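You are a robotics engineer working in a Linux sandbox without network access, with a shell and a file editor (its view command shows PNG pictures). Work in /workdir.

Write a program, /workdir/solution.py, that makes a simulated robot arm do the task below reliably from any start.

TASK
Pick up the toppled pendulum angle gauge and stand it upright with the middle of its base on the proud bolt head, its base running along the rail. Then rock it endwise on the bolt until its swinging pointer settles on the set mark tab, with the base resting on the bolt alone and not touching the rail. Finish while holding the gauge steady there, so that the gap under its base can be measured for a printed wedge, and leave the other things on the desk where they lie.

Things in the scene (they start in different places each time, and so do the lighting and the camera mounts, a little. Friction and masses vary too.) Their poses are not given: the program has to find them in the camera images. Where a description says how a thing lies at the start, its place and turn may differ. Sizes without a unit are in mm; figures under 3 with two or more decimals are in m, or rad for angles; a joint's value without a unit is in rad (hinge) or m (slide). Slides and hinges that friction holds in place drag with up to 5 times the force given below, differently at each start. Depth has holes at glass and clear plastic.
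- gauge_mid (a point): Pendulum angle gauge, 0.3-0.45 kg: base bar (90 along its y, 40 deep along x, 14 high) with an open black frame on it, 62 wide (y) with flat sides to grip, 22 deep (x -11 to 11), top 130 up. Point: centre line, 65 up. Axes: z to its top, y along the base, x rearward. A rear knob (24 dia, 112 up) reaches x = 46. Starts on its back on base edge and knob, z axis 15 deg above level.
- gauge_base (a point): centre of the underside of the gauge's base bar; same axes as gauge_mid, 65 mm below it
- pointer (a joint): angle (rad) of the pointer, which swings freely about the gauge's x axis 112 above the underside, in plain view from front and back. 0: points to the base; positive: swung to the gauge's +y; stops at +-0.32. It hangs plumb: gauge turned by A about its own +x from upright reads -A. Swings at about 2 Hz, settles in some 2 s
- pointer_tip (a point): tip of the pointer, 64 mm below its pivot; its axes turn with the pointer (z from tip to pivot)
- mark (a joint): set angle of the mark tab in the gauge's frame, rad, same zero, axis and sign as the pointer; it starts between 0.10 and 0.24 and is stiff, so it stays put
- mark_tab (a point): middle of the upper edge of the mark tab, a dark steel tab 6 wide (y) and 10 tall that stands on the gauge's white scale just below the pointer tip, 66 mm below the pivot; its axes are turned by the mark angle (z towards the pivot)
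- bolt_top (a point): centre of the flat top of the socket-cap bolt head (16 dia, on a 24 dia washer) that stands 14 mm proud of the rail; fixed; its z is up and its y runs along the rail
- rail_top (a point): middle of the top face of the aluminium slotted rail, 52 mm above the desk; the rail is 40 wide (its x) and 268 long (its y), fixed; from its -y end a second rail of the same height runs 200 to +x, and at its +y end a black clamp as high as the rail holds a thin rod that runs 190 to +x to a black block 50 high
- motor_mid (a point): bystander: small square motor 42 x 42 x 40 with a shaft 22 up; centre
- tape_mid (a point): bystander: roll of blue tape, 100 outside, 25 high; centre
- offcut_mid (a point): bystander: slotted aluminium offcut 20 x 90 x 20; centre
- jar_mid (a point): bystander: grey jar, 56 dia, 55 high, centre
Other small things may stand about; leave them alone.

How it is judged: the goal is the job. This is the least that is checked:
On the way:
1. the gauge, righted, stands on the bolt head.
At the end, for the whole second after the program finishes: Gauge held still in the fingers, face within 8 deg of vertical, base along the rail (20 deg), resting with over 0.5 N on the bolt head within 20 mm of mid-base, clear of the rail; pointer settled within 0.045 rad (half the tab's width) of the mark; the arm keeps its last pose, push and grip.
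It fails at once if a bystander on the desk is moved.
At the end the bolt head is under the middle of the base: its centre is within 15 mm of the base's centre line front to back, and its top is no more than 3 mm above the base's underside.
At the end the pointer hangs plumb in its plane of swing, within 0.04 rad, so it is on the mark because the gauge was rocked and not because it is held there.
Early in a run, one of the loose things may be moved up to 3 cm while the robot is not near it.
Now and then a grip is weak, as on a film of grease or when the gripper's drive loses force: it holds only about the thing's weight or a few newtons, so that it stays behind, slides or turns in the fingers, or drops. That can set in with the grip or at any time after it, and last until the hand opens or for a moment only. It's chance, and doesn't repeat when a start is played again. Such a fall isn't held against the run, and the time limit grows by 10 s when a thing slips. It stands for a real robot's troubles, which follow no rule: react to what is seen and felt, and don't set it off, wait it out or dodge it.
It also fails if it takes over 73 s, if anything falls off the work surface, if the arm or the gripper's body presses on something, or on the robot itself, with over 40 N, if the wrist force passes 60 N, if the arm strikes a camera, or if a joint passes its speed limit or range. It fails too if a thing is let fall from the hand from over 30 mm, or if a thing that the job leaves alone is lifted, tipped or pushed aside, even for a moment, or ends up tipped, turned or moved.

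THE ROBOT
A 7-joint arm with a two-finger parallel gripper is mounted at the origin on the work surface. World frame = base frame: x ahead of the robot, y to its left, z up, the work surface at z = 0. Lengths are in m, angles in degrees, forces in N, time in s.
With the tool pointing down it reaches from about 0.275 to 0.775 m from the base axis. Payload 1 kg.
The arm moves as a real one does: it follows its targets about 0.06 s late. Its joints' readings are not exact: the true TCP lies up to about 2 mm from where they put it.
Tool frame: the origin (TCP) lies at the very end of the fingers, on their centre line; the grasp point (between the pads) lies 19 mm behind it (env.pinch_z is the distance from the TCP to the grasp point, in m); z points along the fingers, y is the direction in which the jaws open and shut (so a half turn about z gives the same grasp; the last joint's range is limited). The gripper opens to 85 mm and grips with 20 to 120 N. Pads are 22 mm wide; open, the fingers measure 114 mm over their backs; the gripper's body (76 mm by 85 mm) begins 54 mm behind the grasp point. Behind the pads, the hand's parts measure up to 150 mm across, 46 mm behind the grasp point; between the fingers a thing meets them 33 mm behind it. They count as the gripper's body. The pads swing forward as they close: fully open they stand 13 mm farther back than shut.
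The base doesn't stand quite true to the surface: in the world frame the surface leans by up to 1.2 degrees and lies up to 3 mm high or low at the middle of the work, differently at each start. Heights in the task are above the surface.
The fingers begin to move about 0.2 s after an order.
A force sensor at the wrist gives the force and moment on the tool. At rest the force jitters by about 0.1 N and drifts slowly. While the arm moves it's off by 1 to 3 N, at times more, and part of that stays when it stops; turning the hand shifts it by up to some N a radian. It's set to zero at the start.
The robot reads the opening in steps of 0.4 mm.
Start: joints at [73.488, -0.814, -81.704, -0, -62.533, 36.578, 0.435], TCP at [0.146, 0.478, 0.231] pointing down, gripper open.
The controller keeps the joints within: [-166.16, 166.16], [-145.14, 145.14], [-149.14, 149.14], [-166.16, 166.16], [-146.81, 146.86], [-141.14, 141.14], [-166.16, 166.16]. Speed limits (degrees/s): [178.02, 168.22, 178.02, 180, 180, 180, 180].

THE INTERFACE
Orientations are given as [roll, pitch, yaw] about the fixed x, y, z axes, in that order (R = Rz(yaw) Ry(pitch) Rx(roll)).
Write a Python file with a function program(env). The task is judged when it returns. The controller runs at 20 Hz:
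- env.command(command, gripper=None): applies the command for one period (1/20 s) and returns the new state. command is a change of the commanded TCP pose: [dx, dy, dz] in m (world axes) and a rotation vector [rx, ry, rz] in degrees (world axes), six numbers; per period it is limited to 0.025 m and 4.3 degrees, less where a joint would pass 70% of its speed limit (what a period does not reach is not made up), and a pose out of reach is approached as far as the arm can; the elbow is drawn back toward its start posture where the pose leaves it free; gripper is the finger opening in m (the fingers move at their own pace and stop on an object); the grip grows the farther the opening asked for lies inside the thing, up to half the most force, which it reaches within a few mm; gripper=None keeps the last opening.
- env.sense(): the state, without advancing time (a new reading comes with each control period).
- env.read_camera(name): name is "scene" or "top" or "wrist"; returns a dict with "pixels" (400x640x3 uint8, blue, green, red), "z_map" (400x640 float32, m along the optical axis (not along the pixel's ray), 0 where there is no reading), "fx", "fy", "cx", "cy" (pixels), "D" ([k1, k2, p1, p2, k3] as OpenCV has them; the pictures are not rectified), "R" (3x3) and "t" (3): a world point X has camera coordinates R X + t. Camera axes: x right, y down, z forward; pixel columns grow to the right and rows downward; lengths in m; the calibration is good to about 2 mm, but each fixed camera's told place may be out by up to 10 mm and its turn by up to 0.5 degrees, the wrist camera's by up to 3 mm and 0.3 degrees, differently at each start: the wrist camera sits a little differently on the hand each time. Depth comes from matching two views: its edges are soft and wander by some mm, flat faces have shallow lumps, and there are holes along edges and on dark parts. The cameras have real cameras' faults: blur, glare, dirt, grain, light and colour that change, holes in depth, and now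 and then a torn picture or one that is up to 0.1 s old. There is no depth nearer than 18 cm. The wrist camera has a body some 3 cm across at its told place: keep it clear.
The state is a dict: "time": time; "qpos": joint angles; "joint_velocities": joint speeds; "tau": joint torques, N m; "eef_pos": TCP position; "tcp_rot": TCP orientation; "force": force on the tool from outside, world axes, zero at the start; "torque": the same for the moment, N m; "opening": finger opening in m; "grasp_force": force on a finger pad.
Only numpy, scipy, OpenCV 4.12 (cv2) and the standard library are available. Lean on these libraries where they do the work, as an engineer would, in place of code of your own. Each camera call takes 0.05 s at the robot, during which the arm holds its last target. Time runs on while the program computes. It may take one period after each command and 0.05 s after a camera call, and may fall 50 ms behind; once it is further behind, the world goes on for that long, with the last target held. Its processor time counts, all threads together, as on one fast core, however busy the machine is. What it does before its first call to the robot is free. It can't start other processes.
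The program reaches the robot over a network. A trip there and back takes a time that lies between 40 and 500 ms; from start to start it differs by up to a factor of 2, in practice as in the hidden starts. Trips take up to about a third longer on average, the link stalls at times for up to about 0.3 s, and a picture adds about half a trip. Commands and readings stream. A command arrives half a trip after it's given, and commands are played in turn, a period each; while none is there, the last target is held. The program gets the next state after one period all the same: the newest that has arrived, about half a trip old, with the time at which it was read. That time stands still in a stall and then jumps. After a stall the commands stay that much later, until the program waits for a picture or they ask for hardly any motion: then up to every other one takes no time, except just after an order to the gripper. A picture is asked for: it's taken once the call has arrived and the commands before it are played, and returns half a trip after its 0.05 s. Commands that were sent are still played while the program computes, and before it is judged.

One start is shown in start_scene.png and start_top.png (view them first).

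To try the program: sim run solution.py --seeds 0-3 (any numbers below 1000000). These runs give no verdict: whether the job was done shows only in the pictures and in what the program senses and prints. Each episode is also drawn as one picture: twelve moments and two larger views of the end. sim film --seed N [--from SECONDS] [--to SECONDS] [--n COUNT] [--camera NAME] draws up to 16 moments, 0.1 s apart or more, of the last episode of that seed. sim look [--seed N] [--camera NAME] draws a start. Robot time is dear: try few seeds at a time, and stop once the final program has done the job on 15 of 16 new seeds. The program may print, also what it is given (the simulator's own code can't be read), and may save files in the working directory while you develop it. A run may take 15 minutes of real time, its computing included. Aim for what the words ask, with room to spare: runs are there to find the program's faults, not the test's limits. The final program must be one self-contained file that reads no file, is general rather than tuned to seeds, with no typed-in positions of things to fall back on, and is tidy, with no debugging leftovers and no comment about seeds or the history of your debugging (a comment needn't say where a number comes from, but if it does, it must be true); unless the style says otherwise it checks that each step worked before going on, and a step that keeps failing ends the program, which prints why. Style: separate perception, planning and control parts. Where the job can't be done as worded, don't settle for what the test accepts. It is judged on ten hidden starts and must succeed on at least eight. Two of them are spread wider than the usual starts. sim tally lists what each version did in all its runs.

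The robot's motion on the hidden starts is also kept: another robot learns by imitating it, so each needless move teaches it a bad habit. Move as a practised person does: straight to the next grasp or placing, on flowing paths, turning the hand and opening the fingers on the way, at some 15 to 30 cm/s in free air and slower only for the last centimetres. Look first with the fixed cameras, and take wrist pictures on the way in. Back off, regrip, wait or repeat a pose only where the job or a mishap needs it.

View /workdir/start_scene.png

View /workdir/start_top.png

```bash
cd /workdir; ls -la; sim --help; sim run --help; sim look --help; sim film --help; nproc; python3 -c "import scipy,numpy,cv2;print(scipy.__version__,numpy.__version__,cv2.__version__)"; python3 -c "import matplotlib"
```

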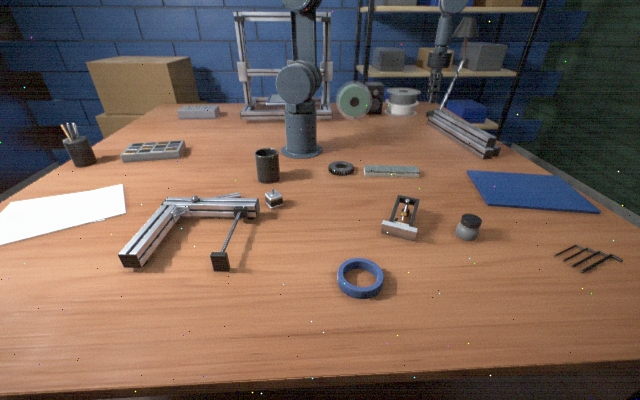

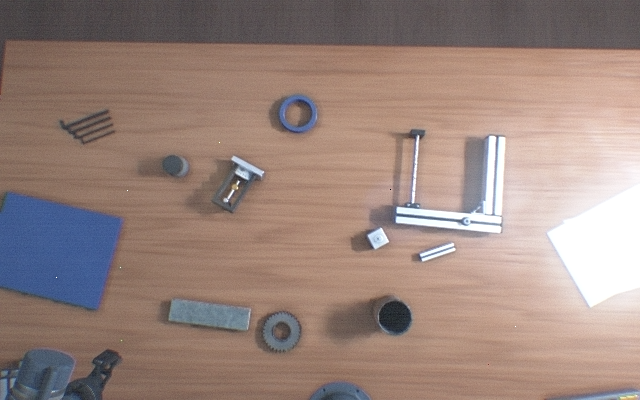

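```text
total 804
drwxr-xr-x  3 agent agent   4096 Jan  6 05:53 .
drwxr-xr-x 23 root  root    4096 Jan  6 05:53 ..
drwxr-xr-x  2 agent agent   4096 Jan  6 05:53 pics
-rw-r--r--  1 agent agent 426160 Jan  1  1970 start_scene.png
-rw-r--r--  1 agent agent 380035 Jan  1  1970 start_top.png
usage: sim [-h] {run,look,film,tally} ...

positional arguments:
  {run,look,film,tally}

options:
  -h, --help            show this help message and exit
usage: sim run [-h] [--seeds SEEDS] [--film] program

positional arguments:
  program

options:
  -h, --help     show this help message and exit
  --seeds SEEDS
  --film
usage: sim look [-h] [--seed SEED] [--camera CAMERA]

options:
  -h, --help       show this help message and exit
  --seed SEED
  --camera CAMERA
usage: sim film [-h] [--seed SEED] [--from START] [--to STOP] [--n N]
                [--camera CAMERA]

options:
  -h, --help       show this help message and exit
  --seed SEED
  --from START
  --to STOP
  --n N
  --camera CAMERA
4
1.16.1 2.3.5 4.12.0
Traceback (most recent call last):
  File "<string>", line 1, in <module>
    import matplotlib
ModuleNotFoundError: No module named 'matplotlib'
```

```bash
cd /workdir; mkdir -p dev data; cat > dev/grab.py <<'E'
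import numpy as np, pickle, time, os
def program(env):
    s=env.sense(); print(s, env.pinch_z, [a for a in dir(env) if not a.startswith('_')])
    d={'s':s}
    for n in ('top','scene','wrist'):
        d[n]=env.read_camera(n); print(n, env.sense()['time'])
    for n in ('top','scene'):
        d[n+'2']=env.read_camera(n)
    for n in ('top','scene','wrist'):
        print({k:v for k,v in d[n].items() if k not in('pixels','z_map')})
    k=len([f for f in os.listdir('data') if f.startswith('g')])
    pickle.dump(d,open('data/g%d.pkl'%k,'wb'))
E
time sim run dev/grab.py --seeds 0-0; ls data pics
```

```text
seed 0: ran (2.65 s)
  peaks (forces smoothed over 0.04 s; joint_speed as a share of its limit): {'wrist_N': 0.05, 'joint_speed': 0.0}
  printed:
    {'time': 0.0, 'qpos': array([ 7.34867941e+01, -7.87736199e-01, -8.17460552e+01,  3.55298415e-03,
           -6.25378226e+01,  3.65753460e+01,  4.37018359e-01]), 'joint_velocities': array([-0.06893675, -0.03389322, -0.05307154,  0.00297488,  0.02204852,
            0.10690339,  0.01664925]), 'tau': array([-1.24911203e-01, -2.87830132e+01,  3.65948416e+01, -1.08687774e+00,
            1.90288055e+00,  2.20420770e-02,  5.93521580e-02]), 'eef_pos': array([0.14564175, 0.47798607, 0.23069889]), 'tcp_rot': array([-1.79997037e+02,  7.15123570e-02,  7.30503382e+01]), 'force': array([0., 0., 0.]), 'torque': array([-0.00178398, -0.00115394, -0.00268339]), 'grasp_force': 0.0, 'opening': 0.08523800000000001} 0.0187 ['Unreachable', 'command', 'pinch_z', 'read_camera', 'sense']
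    top 0.1917
    scene 0.475
    wrist 0.7167
    {'fx': 486.76, 'fy': 486.76, 'cx': 316.42, 'cy': 177.2, 'D': array([0., 0., 0., 0., 0.]), 'R': array([[ 0.00817027, -0.99990233, -0.01133961],
           [-0.99170632, -0.00664769, -0.12835254],
           [ 0.12826462,  0.01229423, -0.99166377]]), 't': array([0.04686835, 0.58597174, 1.21661314])}
    {'fx': 291.3, 'fy': 291.3, 'cx': 319.65555555555557, 'cy': 205.48888888888888, 'D': array([0., 0., 0., 0., 0.]), 'R': array([[ 0.06108993,  0.99791765,  0.02069747],
           [ 0.54873174, -0.01625605, -0.83584043],
           [-0.83376345,  0.06241879, -0.54858217]]), 't': array([-0.08142475, -0.2509993 ,  1.30078131])}
    {'fx': 197.17333333333332, 'fy': 196.7133333333333, 'cx': 318.06666666666666, 'cy': 198.26666666666665, 'D': array([0., 0., 0., 0., 0.]), 'R': array([[ 9.56645530e-01, -2.91253504e-01,  8.52085205e-04],
           [-2.80016986e-01, -9.18925592e-01,  2.77788128e-01],
           [-8.01237628e-02, -2.65983369e-01, -9.60641989e-01]]), 't': array([0.01364169, 0.44492986, 0.51843666])}
1 run
data:
g0.pkl

pics:

real	0m14.380s
user	0m0.024s
sys	0m0.016s
```

```bash
cd /workdir; sim run dev/grab.py --seeds 1-7 | grep -E "seed|top|scene|wrist"; ls -la data pics . ; cat > dev/v.py <<'E'
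import pickle,cv2,numpy as np
ims=[]
for k in range(8):
    d=pickle.load(open(f'data/g{k}.pkl','rb')); ims.append(d['top']['pixels'])
cv2.imwrite('dev/o.png',np.vstack([np.hstack(ims[i:i+2]) for i in range(0,8,2)]))
d=pickle.load(open(f'data/g0.pkl','rb'))
o=[]
for n in('top','scene','wrist'):
    c=d[n];z=c['z_map'];v,u=np.mgrid[:400,:640]
    P=np.dstack([(u-c['cx'])/c['fx']*z,(v-c['cy'])/c['fy']*z,z]);W=(P-c['t'])@c['R']
    h=cv2.applyColorMap(np.clip((W[...,2]+.02)/.1*255,0,255).astype('u1'),cv2.COLORMAP_TURBO);h[z==0]=0
    o.append(np.hstack([c['pixels'],h]))
cv2.imwrite('dev/o2.png',np.vstack(o))
E
python3 dev/v.py
```

View /workdir/dev/o.png

View /workdir/dev/o2.png

```text
seed 1: ran (3.0 s)
  peaks (forces smoothed over 0.04 s; joint_speed as a share of its limit): {'wrist_N': 0.02, 'joint_speed': 0.0}
    top 0.25
    scene 0.5667
    wrist 0.8917
seed 2: ran (3.22 s)
  peaks (forces smoothed over 0.04 s; joint_speed as a share of its limit): {'wrist_N': 0.03, 'joint_speed': 0.0}
    top 0.2917
    scene 0.65
    wrist 1.0083
seed 3: ran (2.9 s)
  peaks (forces smoothed over 0.04 s; joint_speed as a share of its limit): {'wrist_N': 0.05, 'joint_speed': 0.0}
    top 0.2417
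    scene 0.5333
    wrist 0.8167
seed 4: ran (3.41 s)
  peaks (forces smoothed over 0.04 s; joint_speed as a share of its limit): {'wrist_N': 0.06, 'joint_speed': 0.0}
    top 0.2667
    scene 0.7583
    wrist 1.1917
seed 5: ran (2.92 s)
  peaks (forces smoothed over 0.04 s; joint_speed as a share of its limit): {'wrist_N': 0.09, 'joint_speed': 0.0}
    top 0.425
    scene 0.6917
    wrist 0.9667
seed 6: ran (3.19 s)
  peaks (forces smoothed over 0.04 s; joint_speed as a share of its limit): {'wrist_N': 0.03, 'joint_speed': 0.0}
    top 0.2333
    scene 0.6167
    wrist 0.95
seed 7: ran (2.89 s)
  peaks (forces smoothed over 0.04 s; joint_speed as a share of its limit): {'wrist_N': 0.07, 'joint_speed': 0.0}
    top 0.275
    scene 0.55
    wrist 0.85
.:
total 812
drwxr-xr-x  5 agent agent   4096 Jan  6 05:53 .
drwxr-xr-x 23 root  root    4096 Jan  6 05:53 ..
drwxr-xr-x  2 agent agent   4096 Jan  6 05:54 data
drwxr-xr-x  2 agent agent   4096 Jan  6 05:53 dev
drwxr-xr-x  2 agent agent   4096 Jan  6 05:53 pics
-rw-r--r--  1 agent agent 426160 Jan  1  1970 start_scene.png
-rw-r--r--  1 agent agent 380035 Jan  1  1970 start_top.png

data:
total 70056
drwxr-xr-x 2 agent agent    4096 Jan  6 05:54 .
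drwxr-xr-x 5 agent agent    4096 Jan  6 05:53 ..
-rw-r--r-- 1 agent agent 8962770 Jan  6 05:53 g0.pkl
-rw-r--r-- 1 agent agent 8962770 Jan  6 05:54 g1.pkl
-rw-r--r-- 1 agent agent 8962770 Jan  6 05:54 g2.pkl
-rw-r--r-- 1 agent agent 8962770 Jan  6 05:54 g3.pkl
-rw-r--r-- 1 agent agent 8962770 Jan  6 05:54 g4.pkl
-rw-r--r-- 1 agent agent 8962770 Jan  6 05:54 g5.pkl
-rw-r--r-- 1 agent agent 8962770 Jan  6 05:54 g6.pkl
-rw-r--r-- 1 agent agent 8962770 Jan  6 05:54 g7.pkl

pics:
total 8
drwxr-xr-x 2 agent agent 4096 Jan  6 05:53 .
drwxr-xr-x 5 agent agent 4096 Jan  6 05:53 ..
```

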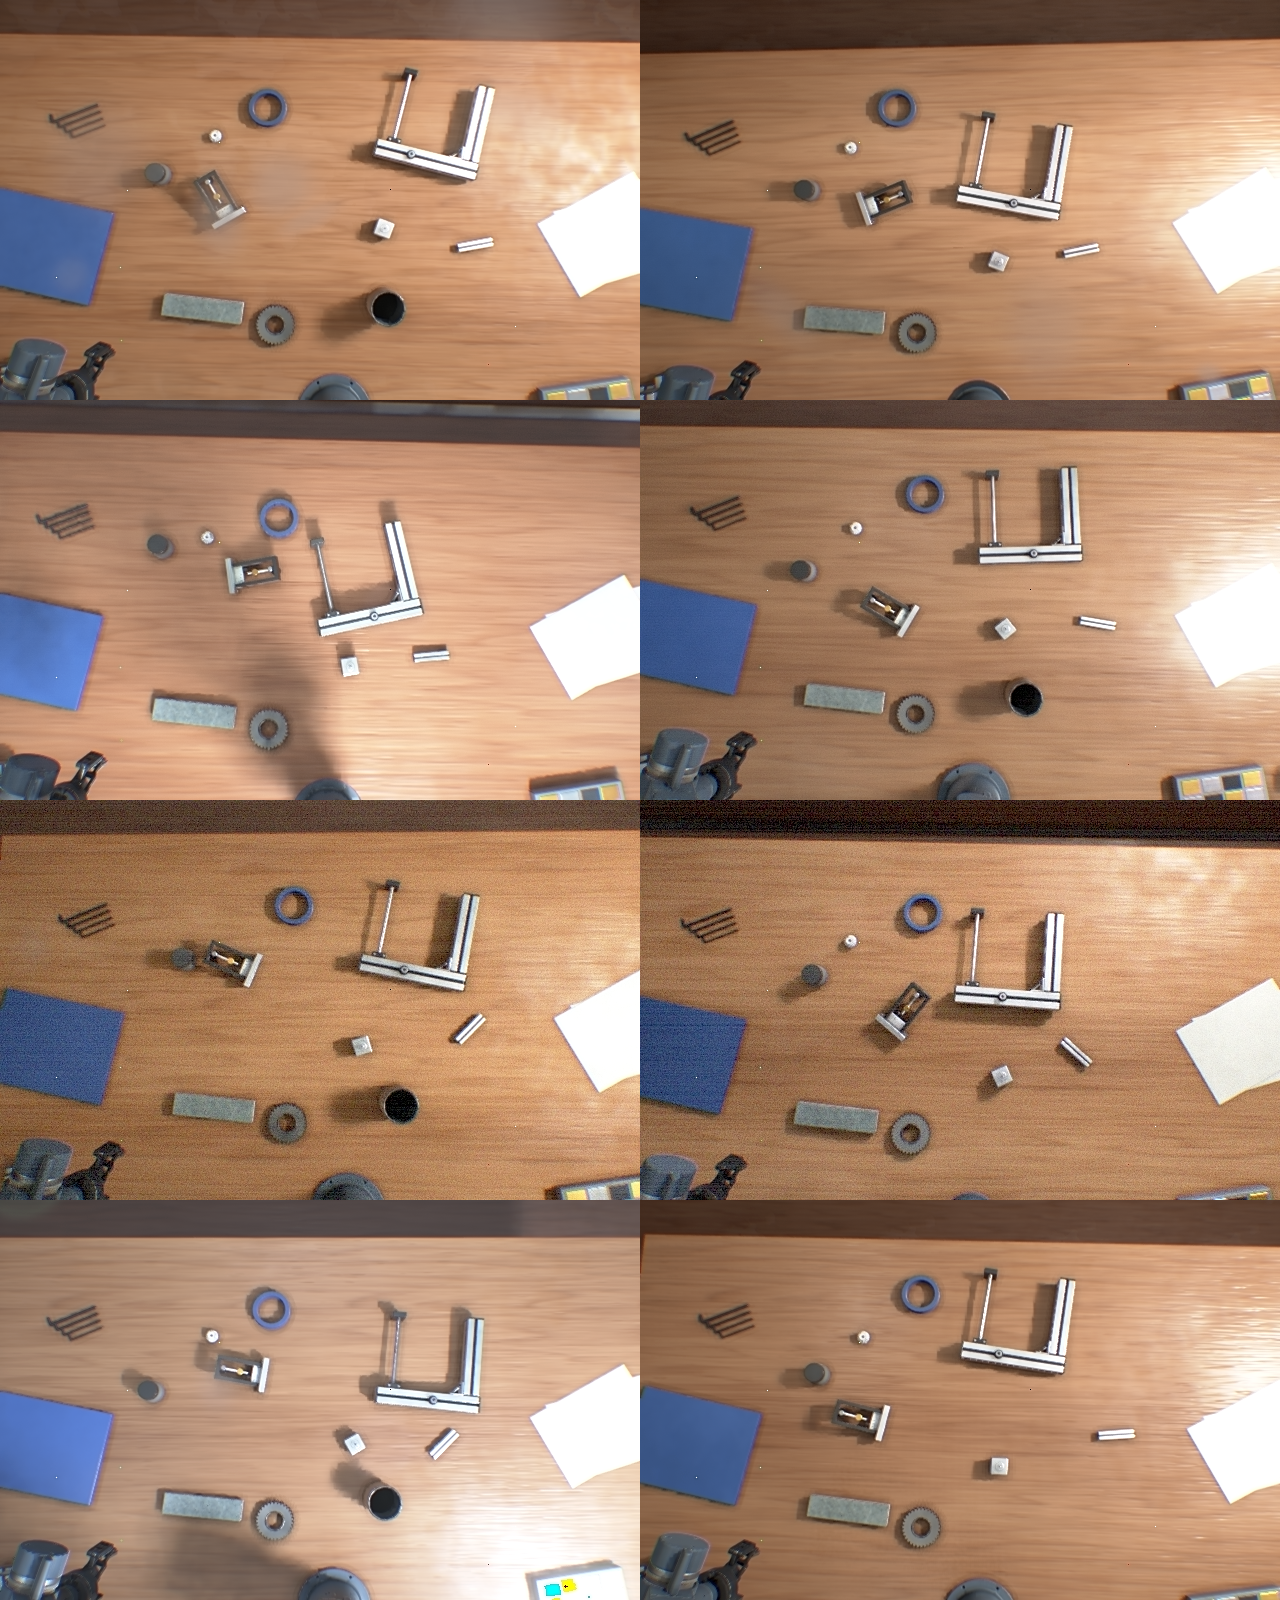

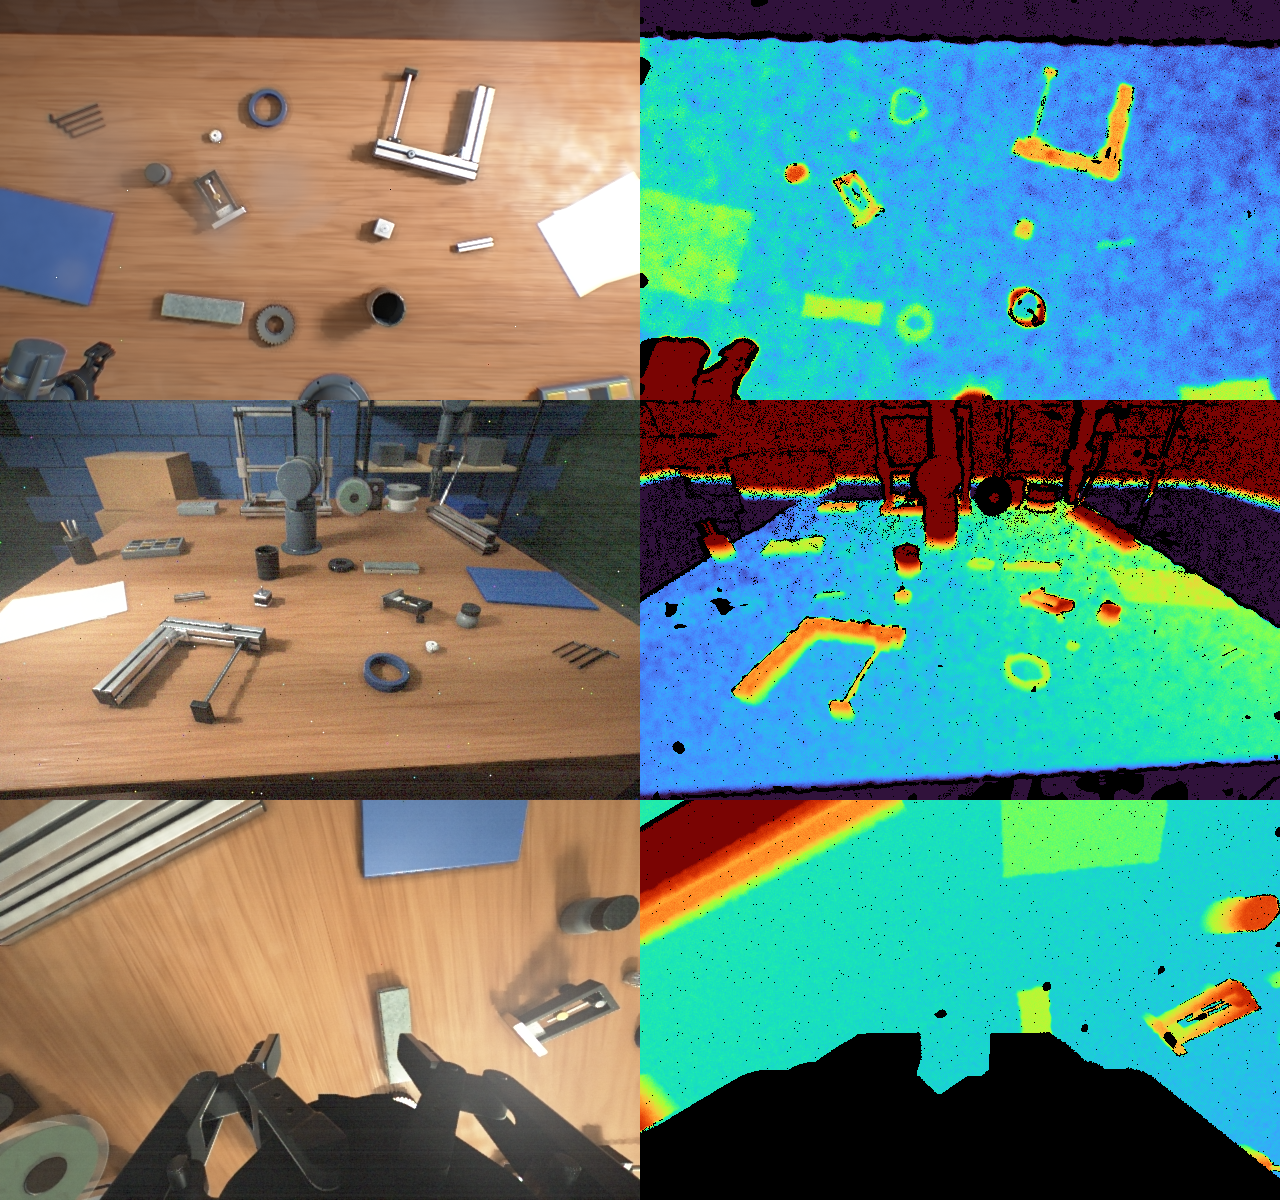

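```bash
cd /workdir; cat > dev/explore.py <<'E'
import numpy as np, pickle
from scipy.spatial.transform import Rotation as Ro, Slerp
def program(env):
    s=env.sense(); log=[]; pics=[]
    cur=[s['eef_pos'].copy(),Ro.from_euler('xyz',s['tcp_rot'],degrees=True)]
    def go(p,r,T,g=None):
        p0,r0=cur; sl=Slerp([0,1],Ro.concatenate([r0,r])); n=int(T*20)
        for i in range(1,n+1):
            u=i/n;u=u*u*(3-2*u); pp=p0+(np.array(p)-p0)*u; rr=sl(u)
            s=env.command(np.r_[pp-cur[0],(rr*cur[1].inv()).as_rotvec(degrees=True)],g); cur[:]=pp,rr; log.append((s,pp,rr.as_matrix()))
        for i in range(6): log.append((env.command(np.zeros(6)),cur[0],cur[1].as_matrix()))
    def pic():
        c=env.read_camera('wrist'); pics.append((c,env.sense()))
    def ori(yaw,tilt): return Ro.from_euler('z',yaw,degrees=True)*Ro.from_euler('y',-tilt,degrees=True)*Ro.from_euler('x',180,degrees=True)
    c=env.read_camera('top')
    def w(u,v,h):
        o=-c['R'].T@c['t']; d=c['R'].T@np.array([(u-c['cx'])/c['fx'],(v-c['cy'])/c['fy'],1]); return o+d*(h-o[2])/d[2]
    b=w(229,217,.04);t=w(205,176,.065);m=(b+t)/2;yaw=np.degrees(np.arctan2(*(t-b)[1::-1])); bolt=w(411,154,.06)
    print(m,yaw,bolt)
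    go([m[0]-.04,m[1]-.02,.17],ori(yaw,0),2);pic()
    go([m[0],m[1],.10],ori(yaw,0),1);pic()
    go([m[0],m[1],.085],ori(yaw,-25),1);pic()
    go([m[0],m[1],.085],ori(yaw,25),1.5);pic()
    go([m[0],m[1],.11],ori(yaw-80,0),2);pic()
    go([m[0],m[1],.11],ori(yaw-140,-30),2);pic()
    go([m[0],m[1],.2],ori(-60,20),2);pic()
    go(bolt+[-.05,0,.12],ori(-10,20),2.5);pic()
    go(bolt+[0,0,.08],ori(-10,70),2);pic()
    go(bolt+[0,0,.08],ori(15,50),1.5);pic()
    go(bolt+[0,0,.1],ori(-10,-30),3);pic()
    pickle.dump((log,pics,c),open('data/ex.pkl','wb'))
E
sim run dev/explore.py --seeds 0; ls pics; cat > dev/v.py <<'E'
import pickle,cv2,numpy as np
log,pics,c=pickle.load(open('data/ex.pkl','rb'))
ims=[p[0]['pixels'] for p in pics];ims.append(ims[0]*0)
cv2.imwrite('dev/o.png',np.vstack([np.hstack(ims[i:i+3]) for i in range(0,12,3)]))
np.set_printoptions(precision=3,suppress=True,linewidth=200)
for p in pics: print(p[1]['qpos'],p[1]['eef_pos'],p[1]['tcp_rot'],p[1]['force'])
E
python3 dev/v.py
```

View /workdir/dev/o.png

```text
seed 0: ran (28.95 s)
  peaks (forces smoothed over 0.04 s; joint_speed as a share of its limit): {'wrist_N': 1.62, 'joint_speed': 0.7}
  printed:
    [0.53237253 0.30308248 0.0525    ] 30.20334687221301 [ 0.64384255 -0.18899793  0.06      ]
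seed 0 drawn, picture: /workdir/pics/film_9_0.png
1 run
film_9_0.png
[ 30.262  11.66  -76.496   0.004 -55.588  36.193   0.091] [0.493 0.283 0.17 ] [-179.996   -0.064   30.171] [ 2.446 -1.24  -0.111]
[ 30.033  21.801 -73.478   0.003 -50.02   34.649  -0.174] [0.533 0.304 0.1  ] [-179.997   -0.053   30.207] [ 2.207 -1.264  0.198]
[ 30.033  50.342 -41.083  -0.05  -46.054  67.503  -0.175] [0.533 0.303 0.085] [-179.973   24.983   30.204] [ 2.168 -1.382 -1.872]
[  29.963   -1.496 -104.774    0.071  -45.603    5.976   -0.297] [0.533 0.303 0.087] [179.936 -25.143  30.243] [ 2.306 -1.304  1.95 ]
[ 30.073  21.339 -72.817  -0.081 -50.22   35.562  79.867] [0.533 0.304 0.111] [-179.952   -0.091  -49.788] [ 2.504 -6.746  0.089]
[ 13.05    3.265 -98.758  27.919 -49.437  14.141 113.432] [0.532 0.303 0.111] [ 179.972   29.929 -109.822] [-1.327 -7.028 -1.717]
[ 43.176  21.241 -65.596 -19.669 -53.166  44.254 101.337] [0.532 0.304 0.201] [-179.96   -20.037  -60.001] [ 1.571 -7.25   1.373]
[-19.531   0.768 -89.668   3.388 -51.246  18.531 -10.102] [ 0.593 -0.19   0.181] [179.934 -20.063 -10.034] [ 3.085 -3.907  1.258]
[ -27.504  -17.912 -140.407  114.405  -15.573    2.578 -122.793] [ 0.642 -0.184  0.145] [-179.561  -66.3     -9.936] [ 1.075 -3.301  4.044]
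[ -36.684   -1.319 -108.865   47.534  -35.865   15.229  -75.894] [ 0.643 -0.184  0.145] [-179.432  -46.345   15.034] [ 2.084 -2.567  3.102]
[-14.677  76.706  -4.303  -2.765  -8.731 123.859  -5.831] [ 0.643 -0.185  0.165] [-179.399   33.682   -9.921] [ 2.335 -3.611 -1.733]
```

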